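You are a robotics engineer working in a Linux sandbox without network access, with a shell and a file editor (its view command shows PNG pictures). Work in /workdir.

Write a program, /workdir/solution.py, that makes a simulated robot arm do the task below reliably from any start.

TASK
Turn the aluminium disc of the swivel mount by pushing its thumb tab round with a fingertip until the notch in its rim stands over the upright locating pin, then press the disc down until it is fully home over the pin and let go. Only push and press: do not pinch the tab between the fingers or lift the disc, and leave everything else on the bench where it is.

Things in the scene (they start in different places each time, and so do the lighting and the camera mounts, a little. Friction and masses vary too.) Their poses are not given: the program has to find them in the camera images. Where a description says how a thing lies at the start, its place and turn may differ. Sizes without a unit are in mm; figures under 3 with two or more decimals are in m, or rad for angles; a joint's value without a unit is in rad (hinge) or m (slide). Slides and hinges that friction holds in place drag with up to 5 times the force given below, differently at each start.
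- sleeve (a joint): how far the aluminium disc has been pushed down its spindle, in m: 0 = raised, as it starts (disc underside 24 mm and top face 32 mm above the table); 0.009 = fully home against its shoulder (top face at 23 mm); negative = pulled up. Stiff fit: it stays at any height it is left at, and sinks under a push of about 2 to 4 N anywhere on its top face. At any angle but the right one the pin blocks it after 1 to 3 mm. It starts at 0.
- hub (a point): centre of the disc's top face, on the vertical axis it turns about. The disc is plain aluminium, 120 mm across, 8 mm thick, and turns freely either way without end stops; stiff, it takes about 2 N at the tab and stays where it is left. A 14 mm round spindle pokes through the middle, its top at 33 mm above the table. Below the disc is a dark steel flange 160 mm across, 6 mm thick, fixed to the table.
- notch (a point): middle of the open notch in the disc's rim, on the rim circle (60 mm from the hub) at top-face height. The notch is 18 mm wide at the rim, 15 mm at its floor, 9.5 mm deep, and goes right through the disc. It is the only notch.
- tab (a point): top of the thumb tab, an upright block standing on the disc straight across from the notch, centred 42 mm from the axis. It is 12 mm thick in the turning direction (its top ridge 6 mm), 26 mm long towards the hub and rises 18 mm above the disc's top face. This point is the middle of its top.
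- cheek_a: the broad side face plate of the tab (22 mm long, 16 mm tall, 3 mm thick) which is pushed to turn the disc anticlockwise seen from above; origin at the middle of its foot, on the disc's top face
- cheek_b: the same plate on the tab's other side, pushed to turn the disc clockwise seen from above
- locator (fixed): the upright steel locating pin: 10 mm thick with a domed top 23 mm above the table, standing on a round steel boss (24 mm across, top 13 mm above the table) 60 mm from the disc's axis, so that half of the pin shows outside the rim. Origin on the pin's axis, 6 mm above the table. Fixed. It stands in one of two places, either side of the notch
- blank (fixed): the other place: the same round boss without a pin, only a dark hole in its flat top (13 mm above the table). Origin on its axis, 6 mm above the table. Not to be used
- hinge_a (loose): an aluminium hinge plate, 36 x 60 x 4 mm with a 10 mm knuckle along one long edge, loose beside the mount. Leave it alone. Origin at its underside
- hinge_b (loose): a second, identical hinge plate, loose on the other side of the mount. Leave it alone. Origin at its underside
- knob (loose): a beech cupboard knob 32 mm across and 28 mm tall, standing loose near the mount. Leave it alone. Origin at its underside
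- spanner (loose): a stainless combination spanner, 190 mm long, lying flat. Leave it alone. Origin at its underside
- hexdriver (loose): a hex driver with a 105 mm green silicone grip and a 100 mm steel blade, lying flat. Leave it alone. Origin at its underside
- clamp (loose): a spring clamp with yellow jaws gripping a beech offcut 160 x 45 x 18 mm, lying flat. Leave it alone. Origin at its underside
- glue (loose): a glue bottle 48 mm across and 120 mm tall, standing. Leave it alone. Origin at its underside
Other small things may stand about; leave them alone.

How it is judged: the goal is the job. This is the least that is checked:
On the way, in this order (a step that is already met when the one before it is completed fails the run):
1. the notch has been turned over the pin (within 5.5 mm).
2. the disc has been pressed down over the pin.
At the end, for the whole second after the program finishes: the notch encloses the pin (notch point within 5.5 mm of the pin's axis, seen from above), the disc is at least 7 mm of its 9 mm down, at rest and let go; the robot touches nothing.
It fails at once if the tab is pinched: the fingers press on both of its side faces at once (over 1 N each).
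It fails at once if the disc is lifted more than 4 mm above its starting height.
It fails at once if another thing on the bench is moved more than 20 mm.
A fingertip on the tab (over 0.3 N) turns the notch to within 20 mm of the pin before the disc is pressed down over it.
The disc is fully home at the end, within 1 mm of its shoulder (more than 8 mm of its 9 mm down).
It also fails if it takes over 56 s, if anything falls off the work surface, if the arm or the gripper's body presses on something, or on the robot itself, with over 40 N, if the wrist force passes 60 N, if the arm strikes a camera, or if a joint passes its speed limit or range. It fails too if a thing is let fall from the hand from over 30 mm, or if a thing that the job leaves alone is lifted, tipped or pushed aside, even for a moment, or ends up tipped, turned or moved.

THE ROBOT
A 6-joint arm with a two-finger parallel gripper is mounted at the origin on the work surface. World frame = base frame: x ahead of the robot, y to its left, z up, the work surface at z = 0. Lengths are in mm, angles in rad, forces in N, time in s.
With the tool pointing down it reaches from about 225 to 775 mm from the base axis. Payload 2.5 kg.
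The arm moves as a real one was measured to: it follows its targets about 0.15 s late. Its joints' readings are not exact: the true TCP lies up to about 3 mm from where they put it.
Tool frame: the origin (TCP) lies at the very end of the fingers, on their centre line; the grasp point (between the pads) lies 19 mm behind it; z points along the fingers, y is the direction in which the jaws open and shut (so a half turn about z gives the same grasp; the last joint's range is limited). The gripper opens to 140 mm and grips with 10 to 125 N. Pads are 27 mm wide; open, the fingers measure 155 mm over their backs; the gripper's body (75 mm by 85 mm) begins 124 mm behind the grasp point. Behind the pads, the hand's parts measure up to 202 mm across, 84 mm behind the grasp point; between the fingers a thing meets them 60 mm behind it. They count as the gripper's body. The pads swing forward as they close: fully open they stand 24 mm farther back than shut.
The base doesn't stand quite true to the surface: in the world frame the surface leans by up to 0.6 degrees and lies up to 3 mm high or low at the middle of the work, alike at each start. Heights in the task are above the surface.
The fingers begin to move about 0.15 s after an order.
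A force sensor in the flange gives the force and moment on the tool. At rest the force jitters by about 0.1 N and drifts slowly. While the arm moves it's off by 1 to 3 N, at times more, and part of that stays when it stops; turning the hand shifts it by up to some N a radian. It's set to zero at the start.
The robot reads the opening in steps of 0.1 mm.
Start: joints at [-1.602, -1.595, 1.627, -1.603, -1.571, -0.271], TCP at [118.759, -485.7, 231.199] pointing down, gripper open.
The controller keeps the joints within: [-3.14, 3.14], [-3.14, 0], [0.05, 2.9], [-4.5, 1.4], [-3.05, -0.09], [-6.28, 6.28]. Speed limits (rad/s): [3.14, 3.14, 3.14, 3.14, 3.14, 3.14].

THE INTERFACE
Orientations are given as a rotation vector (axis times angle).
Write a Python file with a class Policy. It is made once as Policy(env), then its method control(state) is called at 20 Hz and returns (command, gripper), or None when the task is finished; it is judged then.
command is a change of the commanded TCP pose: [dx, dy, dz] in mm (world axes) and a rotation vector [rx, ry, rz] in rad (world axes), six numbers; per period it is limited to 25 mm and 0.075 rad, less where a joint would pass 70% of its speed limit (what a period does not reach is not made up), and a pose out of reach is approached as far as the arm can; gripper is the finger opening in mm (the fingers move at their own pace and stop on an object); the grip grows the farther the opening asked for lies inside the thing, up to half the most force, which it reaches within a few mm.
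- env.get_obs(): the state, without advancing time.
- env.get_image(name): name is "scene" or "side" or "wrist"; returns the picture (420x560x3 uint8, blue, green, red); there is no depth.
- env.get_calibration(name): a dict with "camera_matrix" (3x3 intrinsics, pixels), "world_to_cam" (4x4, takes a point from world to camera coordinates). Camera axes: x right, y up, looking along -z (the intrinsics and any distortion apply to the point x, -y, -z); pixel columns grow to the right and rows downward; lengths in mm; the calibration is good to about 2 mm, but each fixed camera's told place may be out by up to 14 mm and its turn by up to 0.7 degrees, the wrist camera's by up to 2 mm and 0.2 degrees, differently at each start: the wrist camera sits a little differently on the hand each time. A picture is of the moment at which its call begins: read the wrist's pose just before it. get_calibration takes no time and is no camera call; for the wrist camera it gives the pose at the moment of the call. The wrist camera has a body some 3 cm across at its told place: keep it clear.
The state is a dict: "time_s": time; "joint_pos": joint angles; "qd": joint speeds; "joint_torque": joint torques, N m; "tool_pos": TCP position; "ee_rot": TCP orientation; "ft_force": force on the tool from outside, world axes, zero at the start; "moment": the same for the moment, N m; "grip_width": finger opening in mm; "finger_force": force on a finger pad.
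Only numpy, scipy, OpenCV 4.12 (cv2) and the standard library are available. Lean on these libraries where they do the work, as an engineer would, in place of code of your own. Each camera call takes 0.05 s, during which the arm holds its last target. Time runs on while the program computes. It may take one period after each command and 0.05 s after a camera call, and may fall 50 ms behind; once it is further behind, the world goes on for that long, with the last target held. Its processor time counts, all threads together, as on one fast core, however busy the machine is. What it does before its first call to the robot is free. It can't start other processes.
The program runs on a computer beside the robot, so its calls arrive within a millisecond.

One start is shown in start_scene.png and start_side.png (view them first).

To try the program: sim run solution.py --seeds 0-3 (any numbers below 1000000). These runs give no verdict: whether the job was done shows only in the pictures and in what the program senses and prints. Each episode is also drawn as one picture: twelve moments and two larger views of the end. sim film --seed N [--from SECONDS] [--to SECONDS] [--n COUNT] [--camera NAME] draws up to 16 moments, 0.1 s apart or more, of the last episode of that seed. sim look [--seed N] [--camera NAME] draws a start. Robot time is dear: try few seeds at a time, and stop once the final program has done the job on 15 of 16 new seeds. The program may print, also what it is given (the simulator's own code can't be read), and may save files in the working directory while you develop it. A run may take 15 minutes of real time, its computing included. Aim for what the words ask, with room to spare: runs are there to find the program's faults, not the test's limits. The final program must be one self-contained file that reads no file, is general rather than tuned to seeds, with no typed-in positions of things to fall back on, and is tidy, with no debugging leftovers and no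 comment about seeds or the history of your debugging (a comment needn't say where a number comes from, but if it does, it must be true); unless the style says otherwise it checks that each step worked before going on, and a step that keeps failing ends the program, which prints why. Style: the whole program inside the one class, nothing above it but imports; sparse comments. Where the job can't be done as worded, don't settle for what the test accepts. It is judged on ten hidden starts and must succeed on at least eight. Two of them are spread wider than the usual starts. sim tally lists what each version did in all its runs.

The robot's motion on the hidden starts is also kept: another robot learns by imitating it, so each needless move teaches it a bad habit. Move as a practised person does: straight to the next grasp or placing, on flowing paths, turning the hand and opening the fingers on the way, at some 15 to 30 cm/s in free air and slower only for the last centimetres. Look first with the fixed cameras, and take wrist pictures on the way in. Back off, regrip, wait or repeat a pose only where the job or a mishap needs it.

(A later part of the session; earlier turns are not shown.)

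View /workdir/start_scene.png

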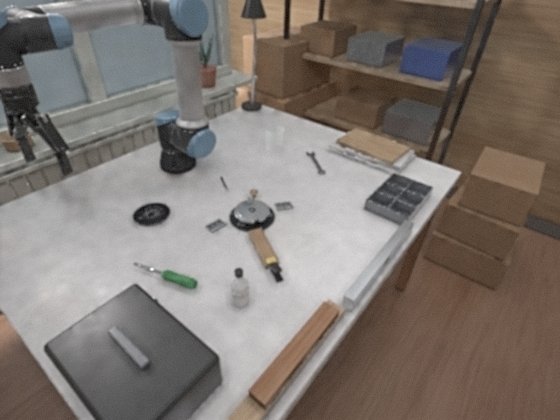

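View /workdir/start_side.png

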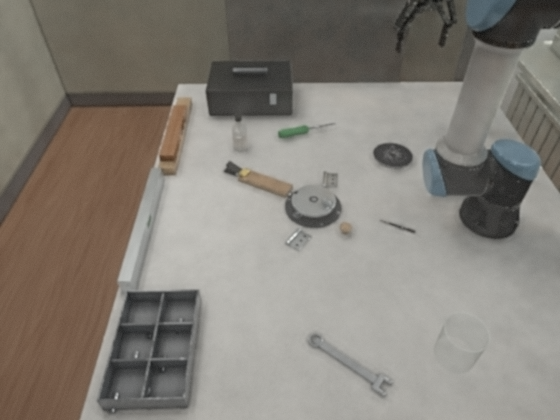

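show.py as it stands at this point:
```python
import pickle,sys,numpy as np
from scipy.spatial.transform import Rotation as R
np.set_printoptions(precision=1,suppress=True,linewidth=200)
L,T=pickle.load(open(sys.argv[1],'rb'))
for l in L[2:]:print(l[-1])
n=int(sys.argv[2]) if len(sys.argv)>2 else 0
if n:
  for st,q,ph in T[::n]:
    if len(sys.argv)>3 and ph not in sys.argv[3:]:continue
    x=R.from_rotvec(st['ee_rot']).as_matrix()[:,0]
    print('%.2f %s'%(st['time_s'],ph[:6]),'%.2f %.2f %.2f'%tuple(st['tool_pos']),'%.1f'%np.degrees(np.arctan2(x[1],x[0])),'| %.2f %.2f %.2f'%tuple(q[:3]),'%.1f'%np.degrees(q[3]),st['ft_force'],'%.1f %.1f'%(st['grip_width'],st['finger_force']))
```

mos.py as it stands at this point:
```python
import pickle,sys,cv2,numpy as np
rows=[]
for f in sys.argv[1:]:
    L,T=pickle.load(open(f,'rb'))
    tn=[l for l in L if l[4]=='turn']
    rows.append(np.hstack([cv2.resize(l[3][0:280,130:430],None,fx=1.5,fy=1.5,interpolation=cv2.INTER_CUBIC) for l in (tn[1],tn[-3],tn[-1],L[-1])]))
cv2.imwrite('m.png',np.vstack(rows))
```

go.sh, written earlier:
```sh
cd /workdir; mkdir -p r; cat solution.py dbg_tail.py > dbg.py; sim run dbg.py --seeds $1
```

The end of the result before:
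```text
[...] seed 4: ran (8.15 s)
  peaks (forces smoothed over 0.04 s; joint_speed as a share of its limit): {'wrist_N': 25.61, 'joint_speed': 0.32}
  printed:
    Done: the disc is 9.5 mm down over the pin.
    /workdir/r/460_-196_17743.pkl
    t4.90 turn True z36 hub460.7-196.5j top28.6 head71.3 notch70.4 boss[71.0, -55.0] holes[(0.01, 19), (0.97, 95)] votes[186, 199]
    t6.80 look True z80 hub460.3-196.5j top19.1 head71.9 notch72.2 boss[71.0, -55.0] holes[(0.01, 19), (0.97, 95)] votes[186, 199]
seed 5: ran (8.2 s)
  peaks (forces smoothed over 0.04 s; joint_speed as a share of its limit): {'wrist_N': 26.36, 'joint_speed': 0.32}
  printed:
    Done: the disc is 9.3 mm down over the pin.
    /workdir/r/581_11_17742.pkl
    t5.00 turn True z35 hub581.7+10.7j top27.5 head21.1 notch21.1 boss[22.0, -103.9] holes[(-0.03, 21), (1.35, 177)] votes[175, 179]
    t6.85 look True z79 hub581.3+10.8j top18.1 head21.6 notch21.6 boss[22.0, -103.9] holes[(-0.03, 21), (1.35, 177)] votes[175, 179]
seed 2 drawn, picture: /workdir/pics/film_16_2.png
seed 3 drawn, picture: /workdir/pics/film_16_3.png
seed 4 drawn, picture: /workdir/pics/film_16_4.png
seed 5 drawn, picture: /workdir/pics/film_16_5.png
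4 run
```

```bash
cd /workdir; python3 show.py r/589* 1 | awk 'NR<16 || NR>48'; python3 mos.py r/*
```

View /workdir/m.png

```text
t1.90 approa True z170 hub588.8-159.6j top28.8 head-27.5 notch16.8 boss[96.0, -50.5] holes[(0.0, 0), (0.25, 45)] votes[1, 26]
t2.15 approa True z160 hub588.6-160.7j top29.7 head-20.1 notch17.0 boss[76.5, -50.5] holes[(0.0, 0), (0.26, 83)] votes[11, 53]
t2.40 approa True z152 hub588.7-161.0j top29.3 head-15.0 notch16.9 boss[76.0, -50.5] holes[(0.0, 0), (0.24, 109)] votes[30, 80]
t2.75 lower_ True z141 hub588.7-161.3j top29.5 head-4.5 notch16.9 boss[76.0, -50.5] holes[(0.0, 0), (0.24, 132)] votes[52, 106]
t3.10 lower_ True z114 hub588.5-161.7j top29.5 head15.8 notch16.7 boss[76.0, -50.0] holes[(0.0, 0), (0.26, 144)] votes[76, 133]
t3.70 turn True z46 hub588.9-162.0j top29.9 head28.1 notch16.8 boss[76.0, -50.0] holes[(0.0, 0), (0.26, 144)] votes[100, 159]
t4.10 turn True z38 hub589.1-161.9j top30.0 head21.0 notch16.8 boss[76.0, -50.0] holes[(0.0, 0), (0.26, 147)] votes[123, 185]
t4.50 turn True z38 hub589.2-161.7j top30.0 head2.1 notch2.6 boss[76.0, -50.0] holes[(0.0, 0), (0.26, 156)] votes[142, 212]
t4.90 turn True z38 hub589.5-161.6j top29.9 head-17.4 notch-16.7 boss[76.0, -50.0] holes[(0.0, 0), (0.26, 168)] votes[158, 238]
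t5.30 turn True z38 hub589.7-161.5j top29.8 head-36.8 notch-36.1 boss[76.0, -50.0] holes[(0.0, 0), (0.27, 180)] votes[172, 264]
t5.80 turn True z37 hub589.9-161.6j top29.7 head-50.1 notch-49.5 boss[76.0, -50.0] holes[(0.0, 0), (0.25, 188)] votes[184, 291]
t7.85 look True z81 hub589.5-161.4j top20.2 head-50.7 notch-49.8 boss[76.0, -50.0] holes[(0.0, 0), (0.25, 188)] votes[184, 291]
0.00 approa 118.76 -485.70 231.20 -76.3 | 120.44 -484.52 230.89 -76.0 [0. 0. 0.] 140.0 0.0
0.15 approa 118.79 -485.69 231.19 -76.3 | 123.79 -482.16 230.26 -75.5 [-0.1 -0.2 -0.1] 140.0 0.0
0.20 approa 119.10 -485.48 231.13 -76.2 | 128.83 -478.63 229.32 -74.8 [-0.5 -0.6  0.7] 140.0 0.0
1.90 approa 447.00 -255.76 170.04 -27.5 | 498.19 -219.03 160.29 -19.8 [-1.8 -0.8 -1.7] 0.0 0.0
2.00 approa 466.60 -241.73 166.29 -24.6 | 506.41 -211.38 158.12 -18.5 [-2.6  0.4  0.3] 0.0 0.0
2.05 approa 475.74 -235.42 164.64 -23.2 | 513.50 -204.71 156.23 -17.4 [-4.1 -0.6 -0.1] 0.0 0.0
2.10 approa 486.43 -227.71 162.62 -21.6 | 519.81 -198.78 154.54 -16.4 [-3.  -0.3  0.1] 0.0 0.0
2.15 approa 496.33 -219.81 160.42 -20.1 | 530.19 -189.01 151.76 -14.8 [-2.1  0.6  0.4] 0.0 0.0
2.25 approa 511.41 -206.49 156.62 -17.7 | 534.32 -185.40 150.85 -14.1 [-1.4  0.7 -0.2] 0.0 0.0
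2.30 approa 517.25 -201.25 155.17 -16.8 | 537.77 -182.38 150.09 -13.5 [-1.3 -0.6 -0.3] 0.0 0.0
2.35 approa 523.36 -195.65 153.63 -15.9 | 540.60 -179.90 149.47 -13.0 [-1.1  1.3 -0.5] 0.0 0.0
2.40 lower_ 528.72 -190.71 152.29 -15.0 | 545.23 -177.26 146.74 -10.3 [-1.8 -0.1  1. ] 0.0 0.0
2.50 lower_ 536.42 -183.65 150.38 -13.7 | 546.95 -177.16 144.61 -8.1 [-2.1 -0.2 -0.6] 0.0 0.0
2.55 lower_ 539.26 -181.46 149.49 -12.8 | 548.22 -177.93 141.91 -5.3 [-2.9 -0.1  0.5] 0.0 0.0
2.60 lower_ 542.09 -179.69 148.05 -11.4 | 549.13 -179.31 138.68 -2.2 [-1.9  0.7 -0.9] 0.0 0.0
2.65 lower_ 544.46 -178.69 146.16 -9.5 | 550.05 -180.68 135.28 0.9 [-1.4  1.  -1.2] 0.0 0.0
2.70 lower_ 546.32 -178.52 143.82 -7.1 | 550.95 -182.04 131.67 4.0 [-1.9  0.7 -1.3] 0.0 0.0
2.75 lower_ 547.77 -179.02 141.07 -4.5 | 552.20 -183.97 126.12 8.3 [-1.9  0.3 -0.1] 0.0 0.0
2.85 lower_ 549.75 -180.81 135.30 0.7 | 553.45 -185.89 120.07 12.5 [-1.6 -0.  -0.2] 0.0 0.0
2.90 lower_ 550.62 -181.76 132.63 3.0 | 554.50 -187.50 114.25 16.1 [-3.   0.3 -0.4] 0.0 0.0
2.95 lower_ 551.59 -183.04 128.86 6.0 | 555.34 -188.80 108.76 18.9 [-3.2 -0.  -0.4] 0.0 0.0
3.00 lower_ 552.65 -184.55 124.26 9.4 | 556.08 -189.94 103.04 21.4 [-3.3 -0.3 -0.4] 0.0 0.0
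3.05 lower_ 553.63 -186.06 119.08 12.7 | 556.71 -190.91 97.15 23.6 [-3.2 -0.9  0. ] 0.0 0.0
3.10 lower_ 554.54 -187.47 113.66 15.8 | 557.46 -192.49 84.95 26.5 [-4.4 -0.8 -0.3] 0.0 0.0
3.20 lower_ 555.82 -189.63 103.26 20.7 | 557.69 -192.96 77.05 27.4 [-3.  -0.5 -0.6] 0.0 0.0
3.25 lower_ 556.61 -190.65 98.35 22.6 | 557.79 -193.17 69.29 27.8 [-2.5 -1.1  0.5] 0.0 0.0
3.30 lower_ 557.19 -191.59 91.61 24.3 | 557.85 -193.28 62.52 28.0 [-2.5 -1.   0. ] 0.0 0.0
3.35 lower_ 557.49 -192.27 84.07 25.7 | 557.87 -193.34 56.75 28.1 [-3.1 -1.1 -0.8] 0.0 0.0
3.40 lower_ 557.67 -192.72 76.51 26.6 | 557.89 -193.37 51.95 28.1 [-3.5 -1.2 -0.7] 0.0 0.0
3.45 lower_ 557.76 -193.00 69.40 27.2 | 557.89 -193.38 48.05 28.2 [-3.7 -0.6 -0.6] 0.0 0.0
3.50 lower_ 557.79 -193.16 63.00 27.6 | 557.89 -193.39 44.97 28.2 [-3.2 -1.2 -0.7] 0.0 0.0
3.55 lower_ 557.81 -193.25 57.45 27.9 | 557.90 -193.39 42.63 28.2 [-3.7  0.3 -0.1] 0.0 0.0
3.60 lower_ 557.82 -193.30 52.81 28.0 | 557.90 -193.39 40.91 28.2 [-3.6 -0.5 -0.4] 0.0 0.0
3.65 lower_ 557.81 -193.32 48.91 28.1 | 557.90 -193.39 39.70 28.2 [-3.  -1.2 -0.4] 0.0 0.0
3.70 turn 557.80 -193.33 45.79 28.1 | 557.42 -192.90 38.35 26.9 [-3.1 -0.7 -0.8] 0.0 0.0
3.80 turn 557.82 -193.34 41.72 28.1 | 556.79 -192.24 38.02 25.6 [-2.8 -0.3 -0.6] 0.0 0.0
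3.85 turn 557.76 -193.24 40.51 27.9 | 555.93 -191.30 37.81 23.9 [-3.3 -0.9 -0.3] 0.0 0.0
3.90 turn 557.51 -192.96 39.52 27.2 | 554.87 -190.06 37.69 21.7 [-2.7 -0.7 -0.1] 0.0 0.0
3.95 turn 557.03 -192.50 38.78 26.2 | 553.72 -188.60 37.62 19.3 [-2.4 -0.5 -0.2] 0.0 0.0
4.00 turn 556.33 -191.76 38.26 24.8 | 552.63 -187.09 37.58 16.9 [-2.4 -1.1  0. ] 0.0 0.0
4.05 turn 555.51 -190.80 37.97 23.1 | 551.60 -185.53 37.55 14.4 [-3.2 -1.1  0.1] 0.0 0.0
4.10 turn 554.57 -189.61 37.80 21.0 | 550.06 -182.62 37.53 10.2 [-2.9 -0.8  0.1] 0.0 0.0
4.20 turn 552.73 -187.11 37.63 17.0 | 549.03 -180.49 37.52 7.1 [-0.5 -1.5 -0.9] -0.0 0.9
4.25 turn 552.05 -186.07 37.68 15.0 | 548.29 -178.77 37.52 4.7 [-1.4 -2.7 -0.8] -0.0 0.9
4.30 turn 551.06 -184.44 37.64 12.4 | 547.61 -177.01 37.52 2.2 [-1.6 -2.5 -0.1] -0.0 1.0
4.35 turn 550.08 -182.62 37.63 9.8 | 547.01 -175.23 37.52 -0.2 [-2.8 -3.2 -0.8] -0.0 1.0
4.40 turn 549.19 -180.79 37.62 7.2 | 546.48 -173.43 37.52 -2.6 [-2.3 -2.5  0.1] -0.0 1.0
4.45 turn 548.41 -178.99 37.62 4.6 | 546.03 -171.61 37.51 -5.1 [-3.1 -2.3  0.5] -0.0 1.0
4.50 turn 547.71 -177.19 37.62 2.1 | 545.51 -168.28 37.51 -9.3 [-2.9 -2.1 -0.3] -0.0 1.0
4.60 turn 546.70 -173.89 37.65 -2.3 | 545.23 -165.89 37.51 -12.4 [-1.9 -1.9  0.2] -0.0 0.9
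4.65 turn 546.33 -172.38 37.64 -4.4 | 545.10 -164.00 37.51 -14.8 [-2.3 -1.9  0.2] -0.0 1.0
4.70 turn 545.92 -170.43 37.62 -7.0 | 545.05 -162.12 37.51 -17.2 [-2.3 -1.8  1. ] -0.0 1.0
4.75 turn 545.59 -168.31 37.61 -9.7 | 545.07 -160.24 37.51 -19.7 [-2.2 -1.9 -0. ] -0.0 1.0
4.80 turn 545.36 -166.25 37.61 -12.3 | 545.17 -158.36 37.51 -22.1 [-2.6 -1.6 -1.1] -0.0 1.0
4.85 turn 545.22 -164.26 37.60 -14.9 | 545.36 -156.49 37.51 -24.5 [-2.8 -1.  -1.1] -0.0 1.0
4.90 turn 545.16 -162.33 37.60 -17.4 | 546.05 -153.22 37.51 -28.8 [-3.1 -1.4 -0.5] -0.0 0.9
5.00 turn 545.27 -158.84 37.60 -21.8 | 546.62 -150.89 37.51 -31.8 [-2.1 -2.  -1. ] -0.0 0.9
5.05 turn 545.43 -157.30 37.59 -23.9 | 547.14 -149.07 37.51 -34.3 [-2.  -2.5 -0.6] -0.0 1.0
5.10 turn 545.70 -155.34 37.56 -26.5 | 547.72 -147.28 37.51 -36.7 [-2.9 -2.6  0.2] -0.0 1.0
5.15 turn 546.10 -153.24 37.55 -29.2 | 548.37 -145.52 37.51 -39.2 [-2.9 -1.4  0.2] -0.0 1.0
5.20 turn 546.57 -151.22 37.53 -31.8 | 549.07 -143.84 37.51 -41.5 [-3.5 -1.4  0.1] -0.0 1.0
5.25 turn 547.11 -149.30 37.53 -34.3 | 549.74 -142.41 37.51 -43.6 [-2.8 -2.   0.5] -0.0 1.0
5.30 turn 547.70 -147.46 37.52 -36.8 | 551.03 -140.17 37.51 -46.8 [-2.6 -1.2 -0.3] -0.0 1.0
5.40 turn 548.88 -144.37 37.52 -41.0 | 551.52 -139.36 37.51 -48.0 [-2.3 -1.1  0.3] -0.0 0.9
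5.45 turn 549.44 -143.16 37.51 -42.8 | 551.91 -138.74 37.51 -48.9 [-2.1 -1.3  0.6] -0.0 0.9
5.50 turn 550.10 -141.84 37.50 -44.7 | 552.20 -138.29 37.51 -49.6 [-2.8 -1.2 -0.5] -0.0 0.9
5.55 turn 550.70 -140.72 37.49 -46.2 | 552.40 -137.97 37.51 -50.1 [-1.9 -1.1 -0.6] -0.0 0.9
5.60 turn 551.20 -139.83 37.49 -47.5 | 552.53 -137.78 37.51 -50.4 [-2.3 -0.9 -0.1] -0.0 0.9
5.65 turn 551.60 -139.15 37.49 -48.5 | 552.60 -137.67 37.51 -50.6 [-1.9 -0.7  0.2] -0.0 0.9
5.70 turn 551.90 -138.65 37.48 -49.2 | 552.63 -137.62 37.51 -50.6 [-2.5 -0.4  0.2] -0.0 0.8
5.75 turn 552.12 -138.29 37.47 -49.8 | 552.65 -137.59 37.51 -50.7 [-1.8 -0.6  0.4] -0.0 0.8
5.80 press 552.27 -138.07 37.48 -50.1 | 550.86 -139.06 36.90 -50.7 [-1.9 -1.  -0.2] -0.0 0.8
5.90 press 552.41 -137.85 37.47 -50.5 | 550.37 -139.46 36.61 -50.7 [-2.2 -0.5 -0.1] -0.0 0.8
5.95 press 552.18 -138.07 37.39 -50.6 | 550.29 -139.53 35.36 -50.7 [-0.4 -0.  -0.2] -0.0 0.1
6.00 press 551.66 -138.46 37.16 -50.6 | 550.22 -139.58 34.11 -50.7 [-1.3  0.2 -0.5] -0.0 0.0
6.05 press 551.13 -138.89 36.71 -50.6 | 550.16 -139.63 32.87 -50.7 [-0.9  0.2  0.2] -0.0 0.0
6.10 press 550.77 -139.21 35.97 -50.7 | 550.11 -139.67 31.62 -50.7 [-0.6  0.2 -0.2] -0.0 0.0
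6.15 press 550.52 -139.40 34.99 -50.7 | 550.07 -139.71 30.37 -50.7 [-0.9  0.5 -0.3] -0.0 0.0
6.20 press 550.36 -139.52 33.88 -50.7 | 550.04 -139.73 29.12 -50.7 [-0.7  0.1  0.2] -0.0 0.0
6.25 press 550.24 -139.60 32.70 -50.7 | 550.01 -139.75 27.99 -50.7 [-1.1  0.2  0.3] -0.0 0.0
6.30 press 550.16 -139.65 31.48 -50.7 | 550.00 -139.77 26.99 -50.7 [-0.7  0.1  0.3] -0.0 0.0
6.35 press 550.10 -139.69 30.27 -50.7 | 549.99 -139.78 26.13 -50.7 [-0.8  1.  -0.5] -0.0 0.0
6.40 press 550.06 -139.72 29.17 -50.7 | 549.98 -139.78 25.33 -50.7 [-3.5  2.4  8. ] 0.0 4.3
6.45 press 550.07 -139.74 28.33 -50.7 | 549.97 -139.79 24.53 -50.7 [-4.4  2.2  8.4] 0.0 4.1
6.50 press 550.08 -139.74 27.45 -50.7 | 549.96 -139.79 23.73 -50.7 [-4.4  2.6  8.3] 0.0 4.1
6.55 press 550.07 -139.75 26.58 -50.7 | 549.96 -139.80 22.93 -50.7 [-4.5  2.5  8. ] 0.0 4.1
6.60 press 550.06 -139.75 25.74 -50.7 | 549.95 -139.80 22.13 -50.7 [-4.4  2.7  8.9] 0.0 4.1
6.65 press 550.05 -139.75 24.91 -50.7 | 549.95 -139.80 21.33 -50.7 [-4.2  3.   8.3] 0.0 4.1
6.70 press 550.04 -139.76 24.10 -50.7 | 549.95 -139.81 20.53 -50.7 [-4.5  2.8  8.6] 0.0 4.1
6.75 press 550.05 -139.76 23.30 -50.7 | 549.95 -139.81 19.81 -50.7 [-4.   3.   8.5] 0.0 4.1
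6.80 press 550.04 -139.76 22.49 -50.7 | 549.95 -139.81 19.23 -50.7 [-4.5  2.2  8.1] 0.0 4.1
6.85 press 550.03 -139.76 21.70 -50.7 | 549.94 -139.81 18.78 -50.7 [-4.8  2.5  7.8] 0.0 4.1
6.90 press 550.03 -139.76 20.96 -50.7 | 549.94 -139.81 18.33 -50.7 [-4.4  2.3  7.6] 0.0 4.1
6.95 press 550.02 -139.76 20.30 -50.7 | 549.94 -139.81 17.88 -50.7 [-4.7  2.7  7.7] 0.0 4.1
7.00 press 550.04 -139.77 19.81 -50.7 | 549.94 -139.81 17.43 -50.7 [-6.8  3.5 14.1] 0.0 7.1
7.05 lift 550.06 -139.77 19.50 -50.7 | 549.94 -139.81 19.23 -50.7 [-9.2  4.8 18.7] 0.0 9.4
7.10 lift 550.07 -139.77 19.23 -50.7 | 549.94 -139.81 23.28 -50.7 [-11.1   5.6  22.3] 0.0 11.4
7.15 lift 550.03 -139.74 19.32 -50.7 | 549.94 -139.81 29.58 -50.7 [-10.    5.1  20.4] 0.0 10.7
7.20 lift 550.00 -139.73 20.24 -50.7 | 549.94 -139.81 38.13 -50.7 [-4.2  2.   6.7] 0.0 3.7
7.25 lift 549.86 -139.72 22.35 -50.7 | 549.94 -139.81 46.89 -50.7 [-0.4  0.1 -1.9] 0.0 0.0
7.30 lift 549.72 -139.69 26.57 -50.7 | 549.94 -139.81 54.53 -50.7 [-0.9  0.1 -2.4] 0.0 0.0
7.35 lift 549.77 -139.73 32.73 -50.7 | 549.94 -139.81 61.11 -50.7 [-1.3  0.2 -1.4] 0.0 0.0
7.40 lift 549.93 -139.81 39.96 -50.7 | 549.94 -139.81 66.67 -50.7 [-1.1  0.4 -1.5] 0.0 0.0
7.45 lift 550.07 -139.88 47.33 -50.7 | 549.94 -139.81 71.26 -50.7 [-1.1  0.6 -0.3] 0.0 0.0
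7.50 lift 550.15 -139.92 54.27 -50.7 | 549.94 -139.81 74.97 -50.7 [ 0.3  0.1 -0.2] 0.0 0.0
7.55 lift 550.19 -139.94 60.49 -50.7 | 549.94 -139.81 77.87 -50.7 [-0.4 -0.  -1.1] 0.0 0.0
7.60 lift 550.19 -139.93 65.87 -50.7 | 549.94 -139.81 80.06 -50.7 [-1.  -0.1  0.2] 0.0 0.0
7.65 lift 550.17 -139.92 70.40 -50.7 | 549.94 -139.81 81.65 -50.7 [-0.9 -0.1 -0. ] 0.0 0.0
7.70 lift 550.14 -139.91 74.10 -50.7 | 549.94 -139.81 82.77 -50.7 [-0.9 -0.1 -0.3] 0.0 0.0
7.75 lift 550.11 -139.89 77.04 -50.7 | 549.94 -139.81 83.51 -50.7 [-1.   0.3 -0.6] 0.0 0.0
7.80 lift 550.08 -139.88 79.31 -50.7 | 549.94 -139.81 83.99 -50.7 [-1.1 -0.6 -0.5] 0.0 0.0
7.85  550.06 -139.87 81.00 -50.7 | 549.94 -139.81 83.99 -50.7 [-0.9 -0.2 -0.4] 0.0 0.0
```

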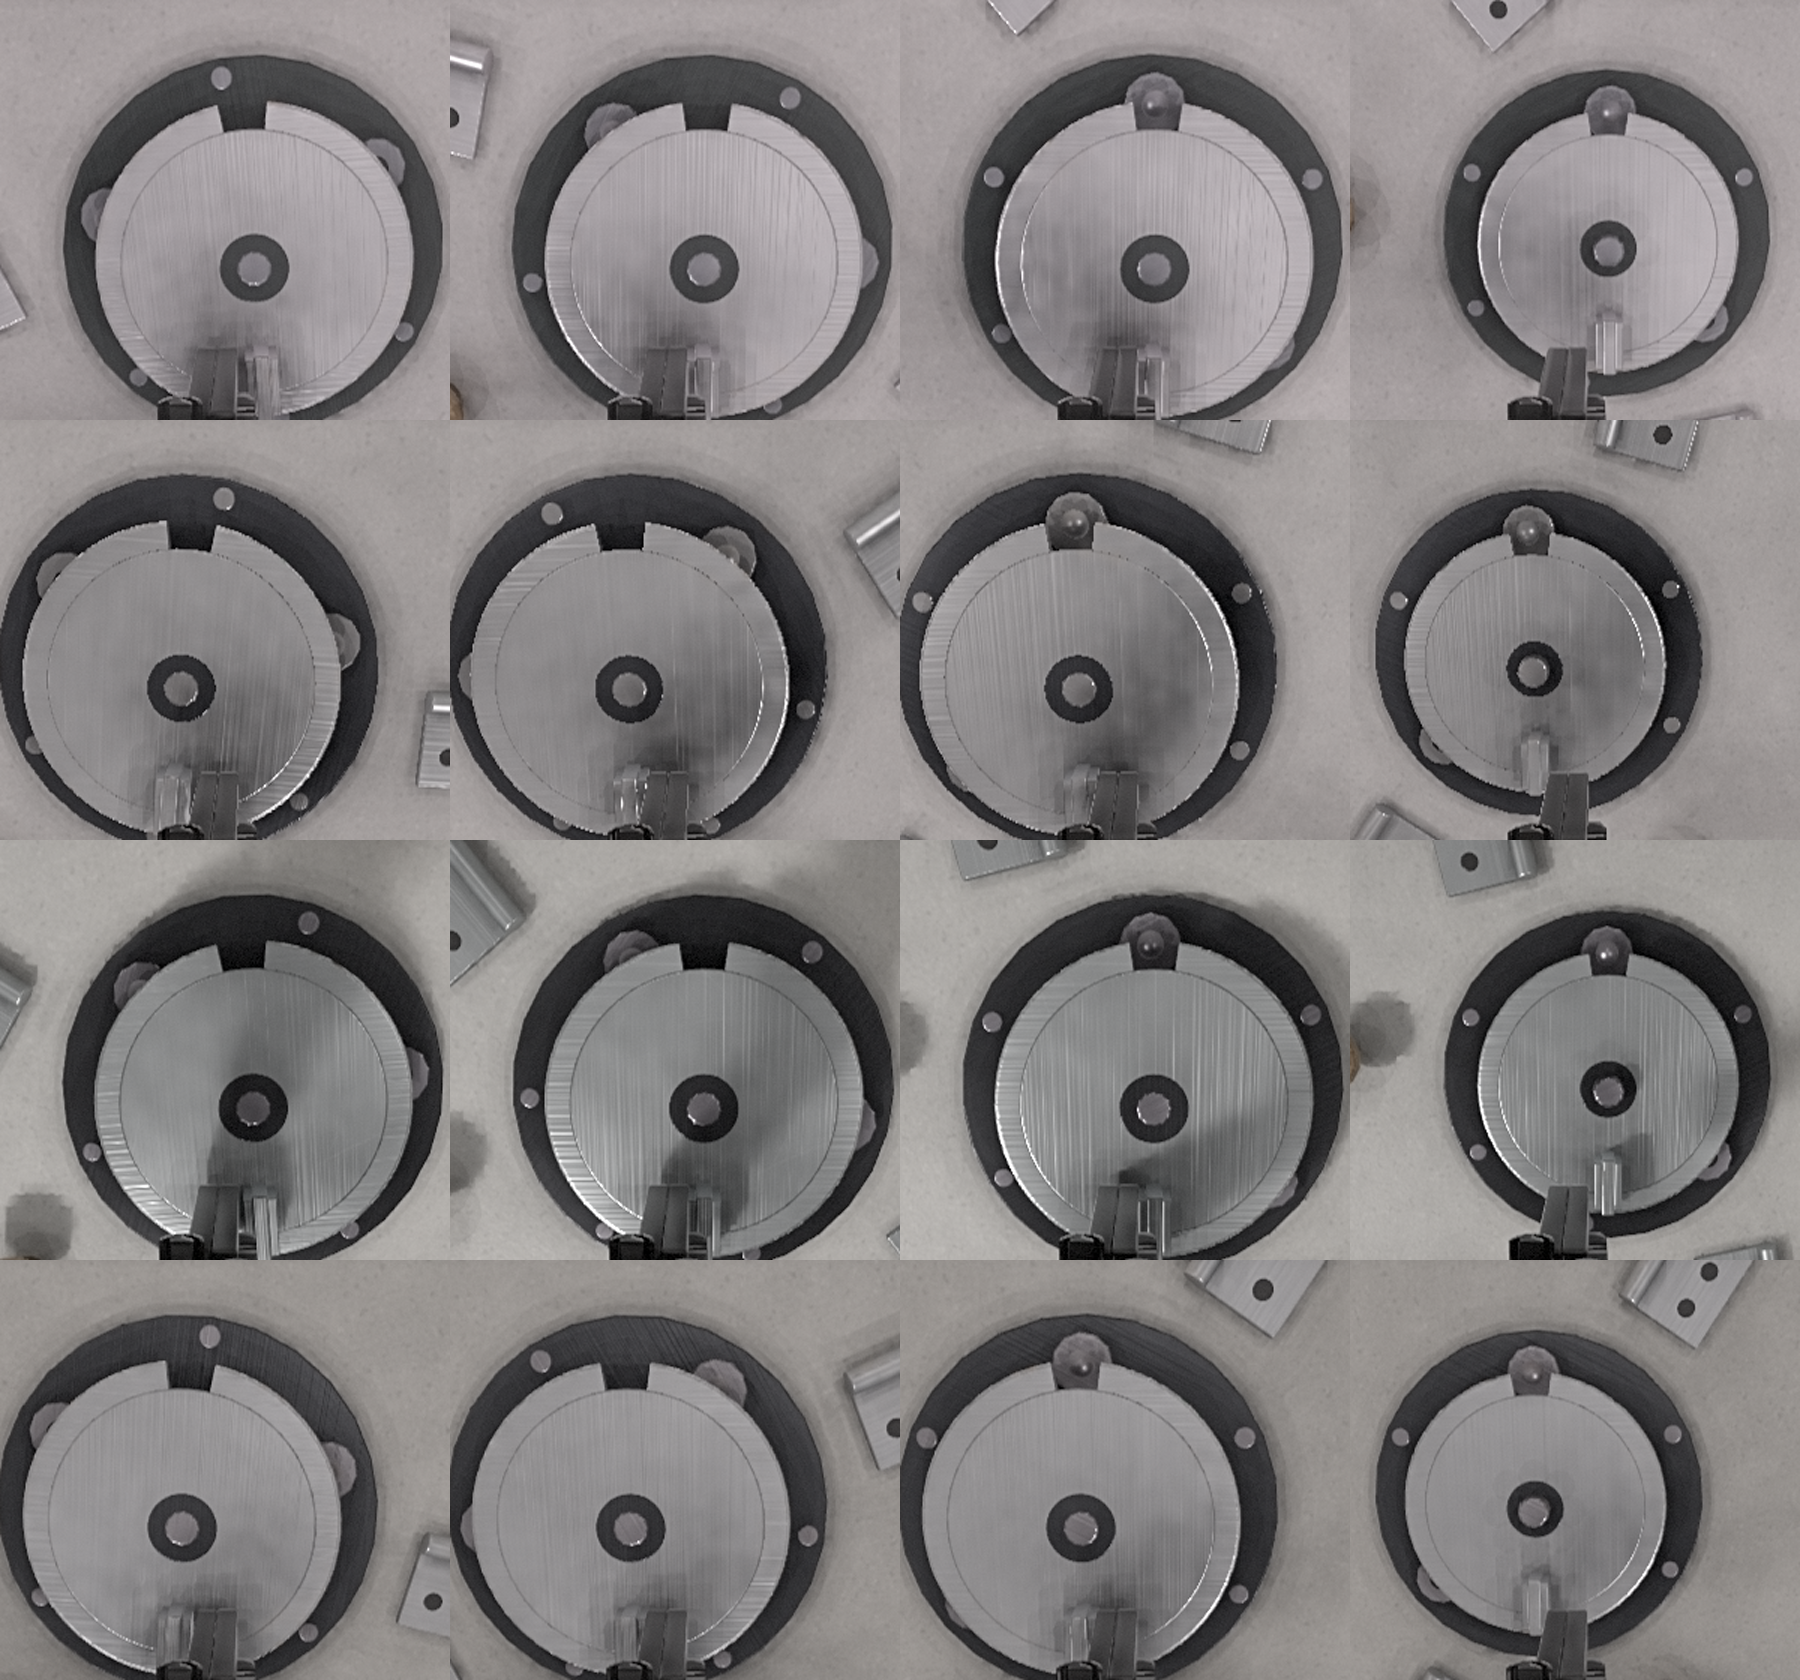

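```bash
cd /workdir; bash go.sh 6,10,12,16,22,25,30,23 | grep -v drawn
```

```text
seed 6: ran (8.05 s)
  peaks (forces smoothed over 0.04 s; joint_speed as a share of its limit): {'wrist_N': 20.45, 'joint_speed': 0.32}
  printed:
    Done: the disc is 9.4 mm down over the pin.
    /workdir/r/464_-100_17805.pkl
    t4.60 turn True z39 hub464.1-99.9j top31.3 head63.3 notch62.8 boss[63.4, -62.9] holes[(-0.13, 21), (0.93, 124)] votes[177, 179]
    t6.70 look True z82 hub463.6-99.9j top21.9 head64.0 notch64.3 boss[63.4, -62.9] holes[(-0.13, 21), (0.93, 124)] votes[177, 179]
seed 10: ran (8.8 s)
  peaks (forces smoothed over 0.04 s; joint_speed as a share of its limit): {'wrist_N': 18.5, 'joint_speed': 0.33}
  printed:
    Done: the disc is 9.5 mm down over the pin.
    /workdir/r/520_54_17806.pkl
    t5.60 turn True z36 hub520.4+54.3j top28.0 head67.7 notch64.8 boss[65.4, -61.0] holes[(0.1, 21), (1.04, 123)] votes[194, 202]
    t7.45 look True z80 hub519.9+54.4j top18.6 head68.4 notch65.6 boss[65.4, -61.0] holes[(0.1, 21), (1.04, 123)] votes[194, 202]
seed 12: ran (9.15 s)
  peaks (forces smoothed over 0.04 s; joint_speed as a share of its limit): {'wrist_N': 23.47, 'joint_speed': 0.32}
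  printed:
    Done: the disc is 9.5 mm down over the pin.
    /workdir/r/569_123_17806.pkl
    t5.65 turn True z37 hub569.4+123.4j top29.6 head-78.9 notch-78.5 boss[47.0, -79.0] holes[(0.0, 0), (-0.02, 252)] votes[116, 215]
    t7.80 look True z81 hub569.1+123.4j top20.1 head-79.4 notch-80.0 boss[47.0, -79.0] holes[(0.0, 0), (-0.02, 252)] votes[116, 215]
seed 16: ran (9.15 s)
  peaks (forces smoothed over 0.04 s; joint_speed as a share of its limit): {'wrist_N': 23.05, 'joint_speed': 0.33}
  printed:
    Done: the disc is 9.5 mm down over the pin.
    /workdir/r/555_6_17805.pkl
    t5.75 turn True z36 hub555.4+5.4j top29.4 head-81.0 notch-79.9 boss[45.6, -80.5] holes[(0.0, 0), (-0.05, 245)] votes[146, 232]
    t7.80 look True z81 hub554.9+5.5j top19.9 head-81.6 notch-81.1 boss[45.6, -80.5] holes[(0.0, 0), (-0.05, 245)] votes[146, 232]
seed 22: ran (8.55 s)
  peaks (forces smoothed over 0.04 s; joint_speed as a share of its limit): {'wrist_N': 23.61, 'joint_speed': 0.32}
  printed:
    Done: the disc is 9.5 mm down over the pin.
    /workdir/r/558_-87_17832.pkl
    t5.30 turn True z35 hub558.2-87.0j top28.2 head59.5 notch58.7 boss[59.5, -66.5] holes[(-0.05, 18), (1.0, 145)] votes[187, 209]
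    t7.20 look True z80 hub557.8-86.9j top18.8 head60.3 notch60.2 boss[59.5, -66.5] holes[(-0.05, 18), (1.0, 145)] votes[187, 209]
seed 25: ran (8.45 s)
  peaks (forces smoothed over 0.04 s; joint_speed as a share of its limit): {'wrist_N': 22.57, 'joint_speed': 0.33}
  printed:
    Done: the disc is 9.3 mm down over the pin.
    /workdir/r/459_-207_17832.pkl
    t5.15 turn True z38 hub459.4-206.9j top30.0 head-76.9 notch-77.5 boss[48.0, -78.0] holes[(0.0, 0), (0.2, 234)] votes[176, 265]
    t7.10 look True z81 hub459.2-206.8j top20.6 head-77.5 notch-77.9 boss[48.0, -78.0] holes[(0.0, 0), (0.2, 234)] votes[176, 265]
seed 30: ran (9.15 s)
  peaks (forces smoothed over 0.04 s; joint_speed as a share of its limit): {'wrist_N': 24.16, 'joint_speed': 0.33}
  printed:
    Done: the disc is 9.1 mm down over the pin.
    /workdir/r/456_97_17843.pkl
    t5.95 turn True z35 hub456.8+96.9j top28.0 head97.7 notch96.0 boss[96.5, -30.0] holes[(-0.24, 19), (1.2, 52)] votes[191, 180]
    t7.80 look True z79 hub456.2+97.0j top18.9 head98.3 notch97.7 boss[96.5, -30.0] holes[(-0.24, 19), (1.2, 52)] votes[191, 180]
seed 23: ran (9.2 s)
  peaks (forces smoothed over 0.04 s; joint_speed as a share of its limit): {'wrist_N': 18.38, 'joint_speed': 0.32}
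  printed:
    Done: the disc is 9.7 mm down over the pin.
    /workdir/r/632_9_17835.pkl
    t5.70 turn True z37 hub632.5+8.4j top29.5 head-107.0 notch-105.6 boss[20.0, -106.1] holes[(0.0, 0), (-0.09, 257)] votes[140, 241]
    t7.85 look True z81 hub632.2+8.6j top19.8 head-107.6 notch-107.3 boss[20.0, -106.1] holes[(0.0, 0), (-0.09, 257)] votes[140, 241]
8 run
```

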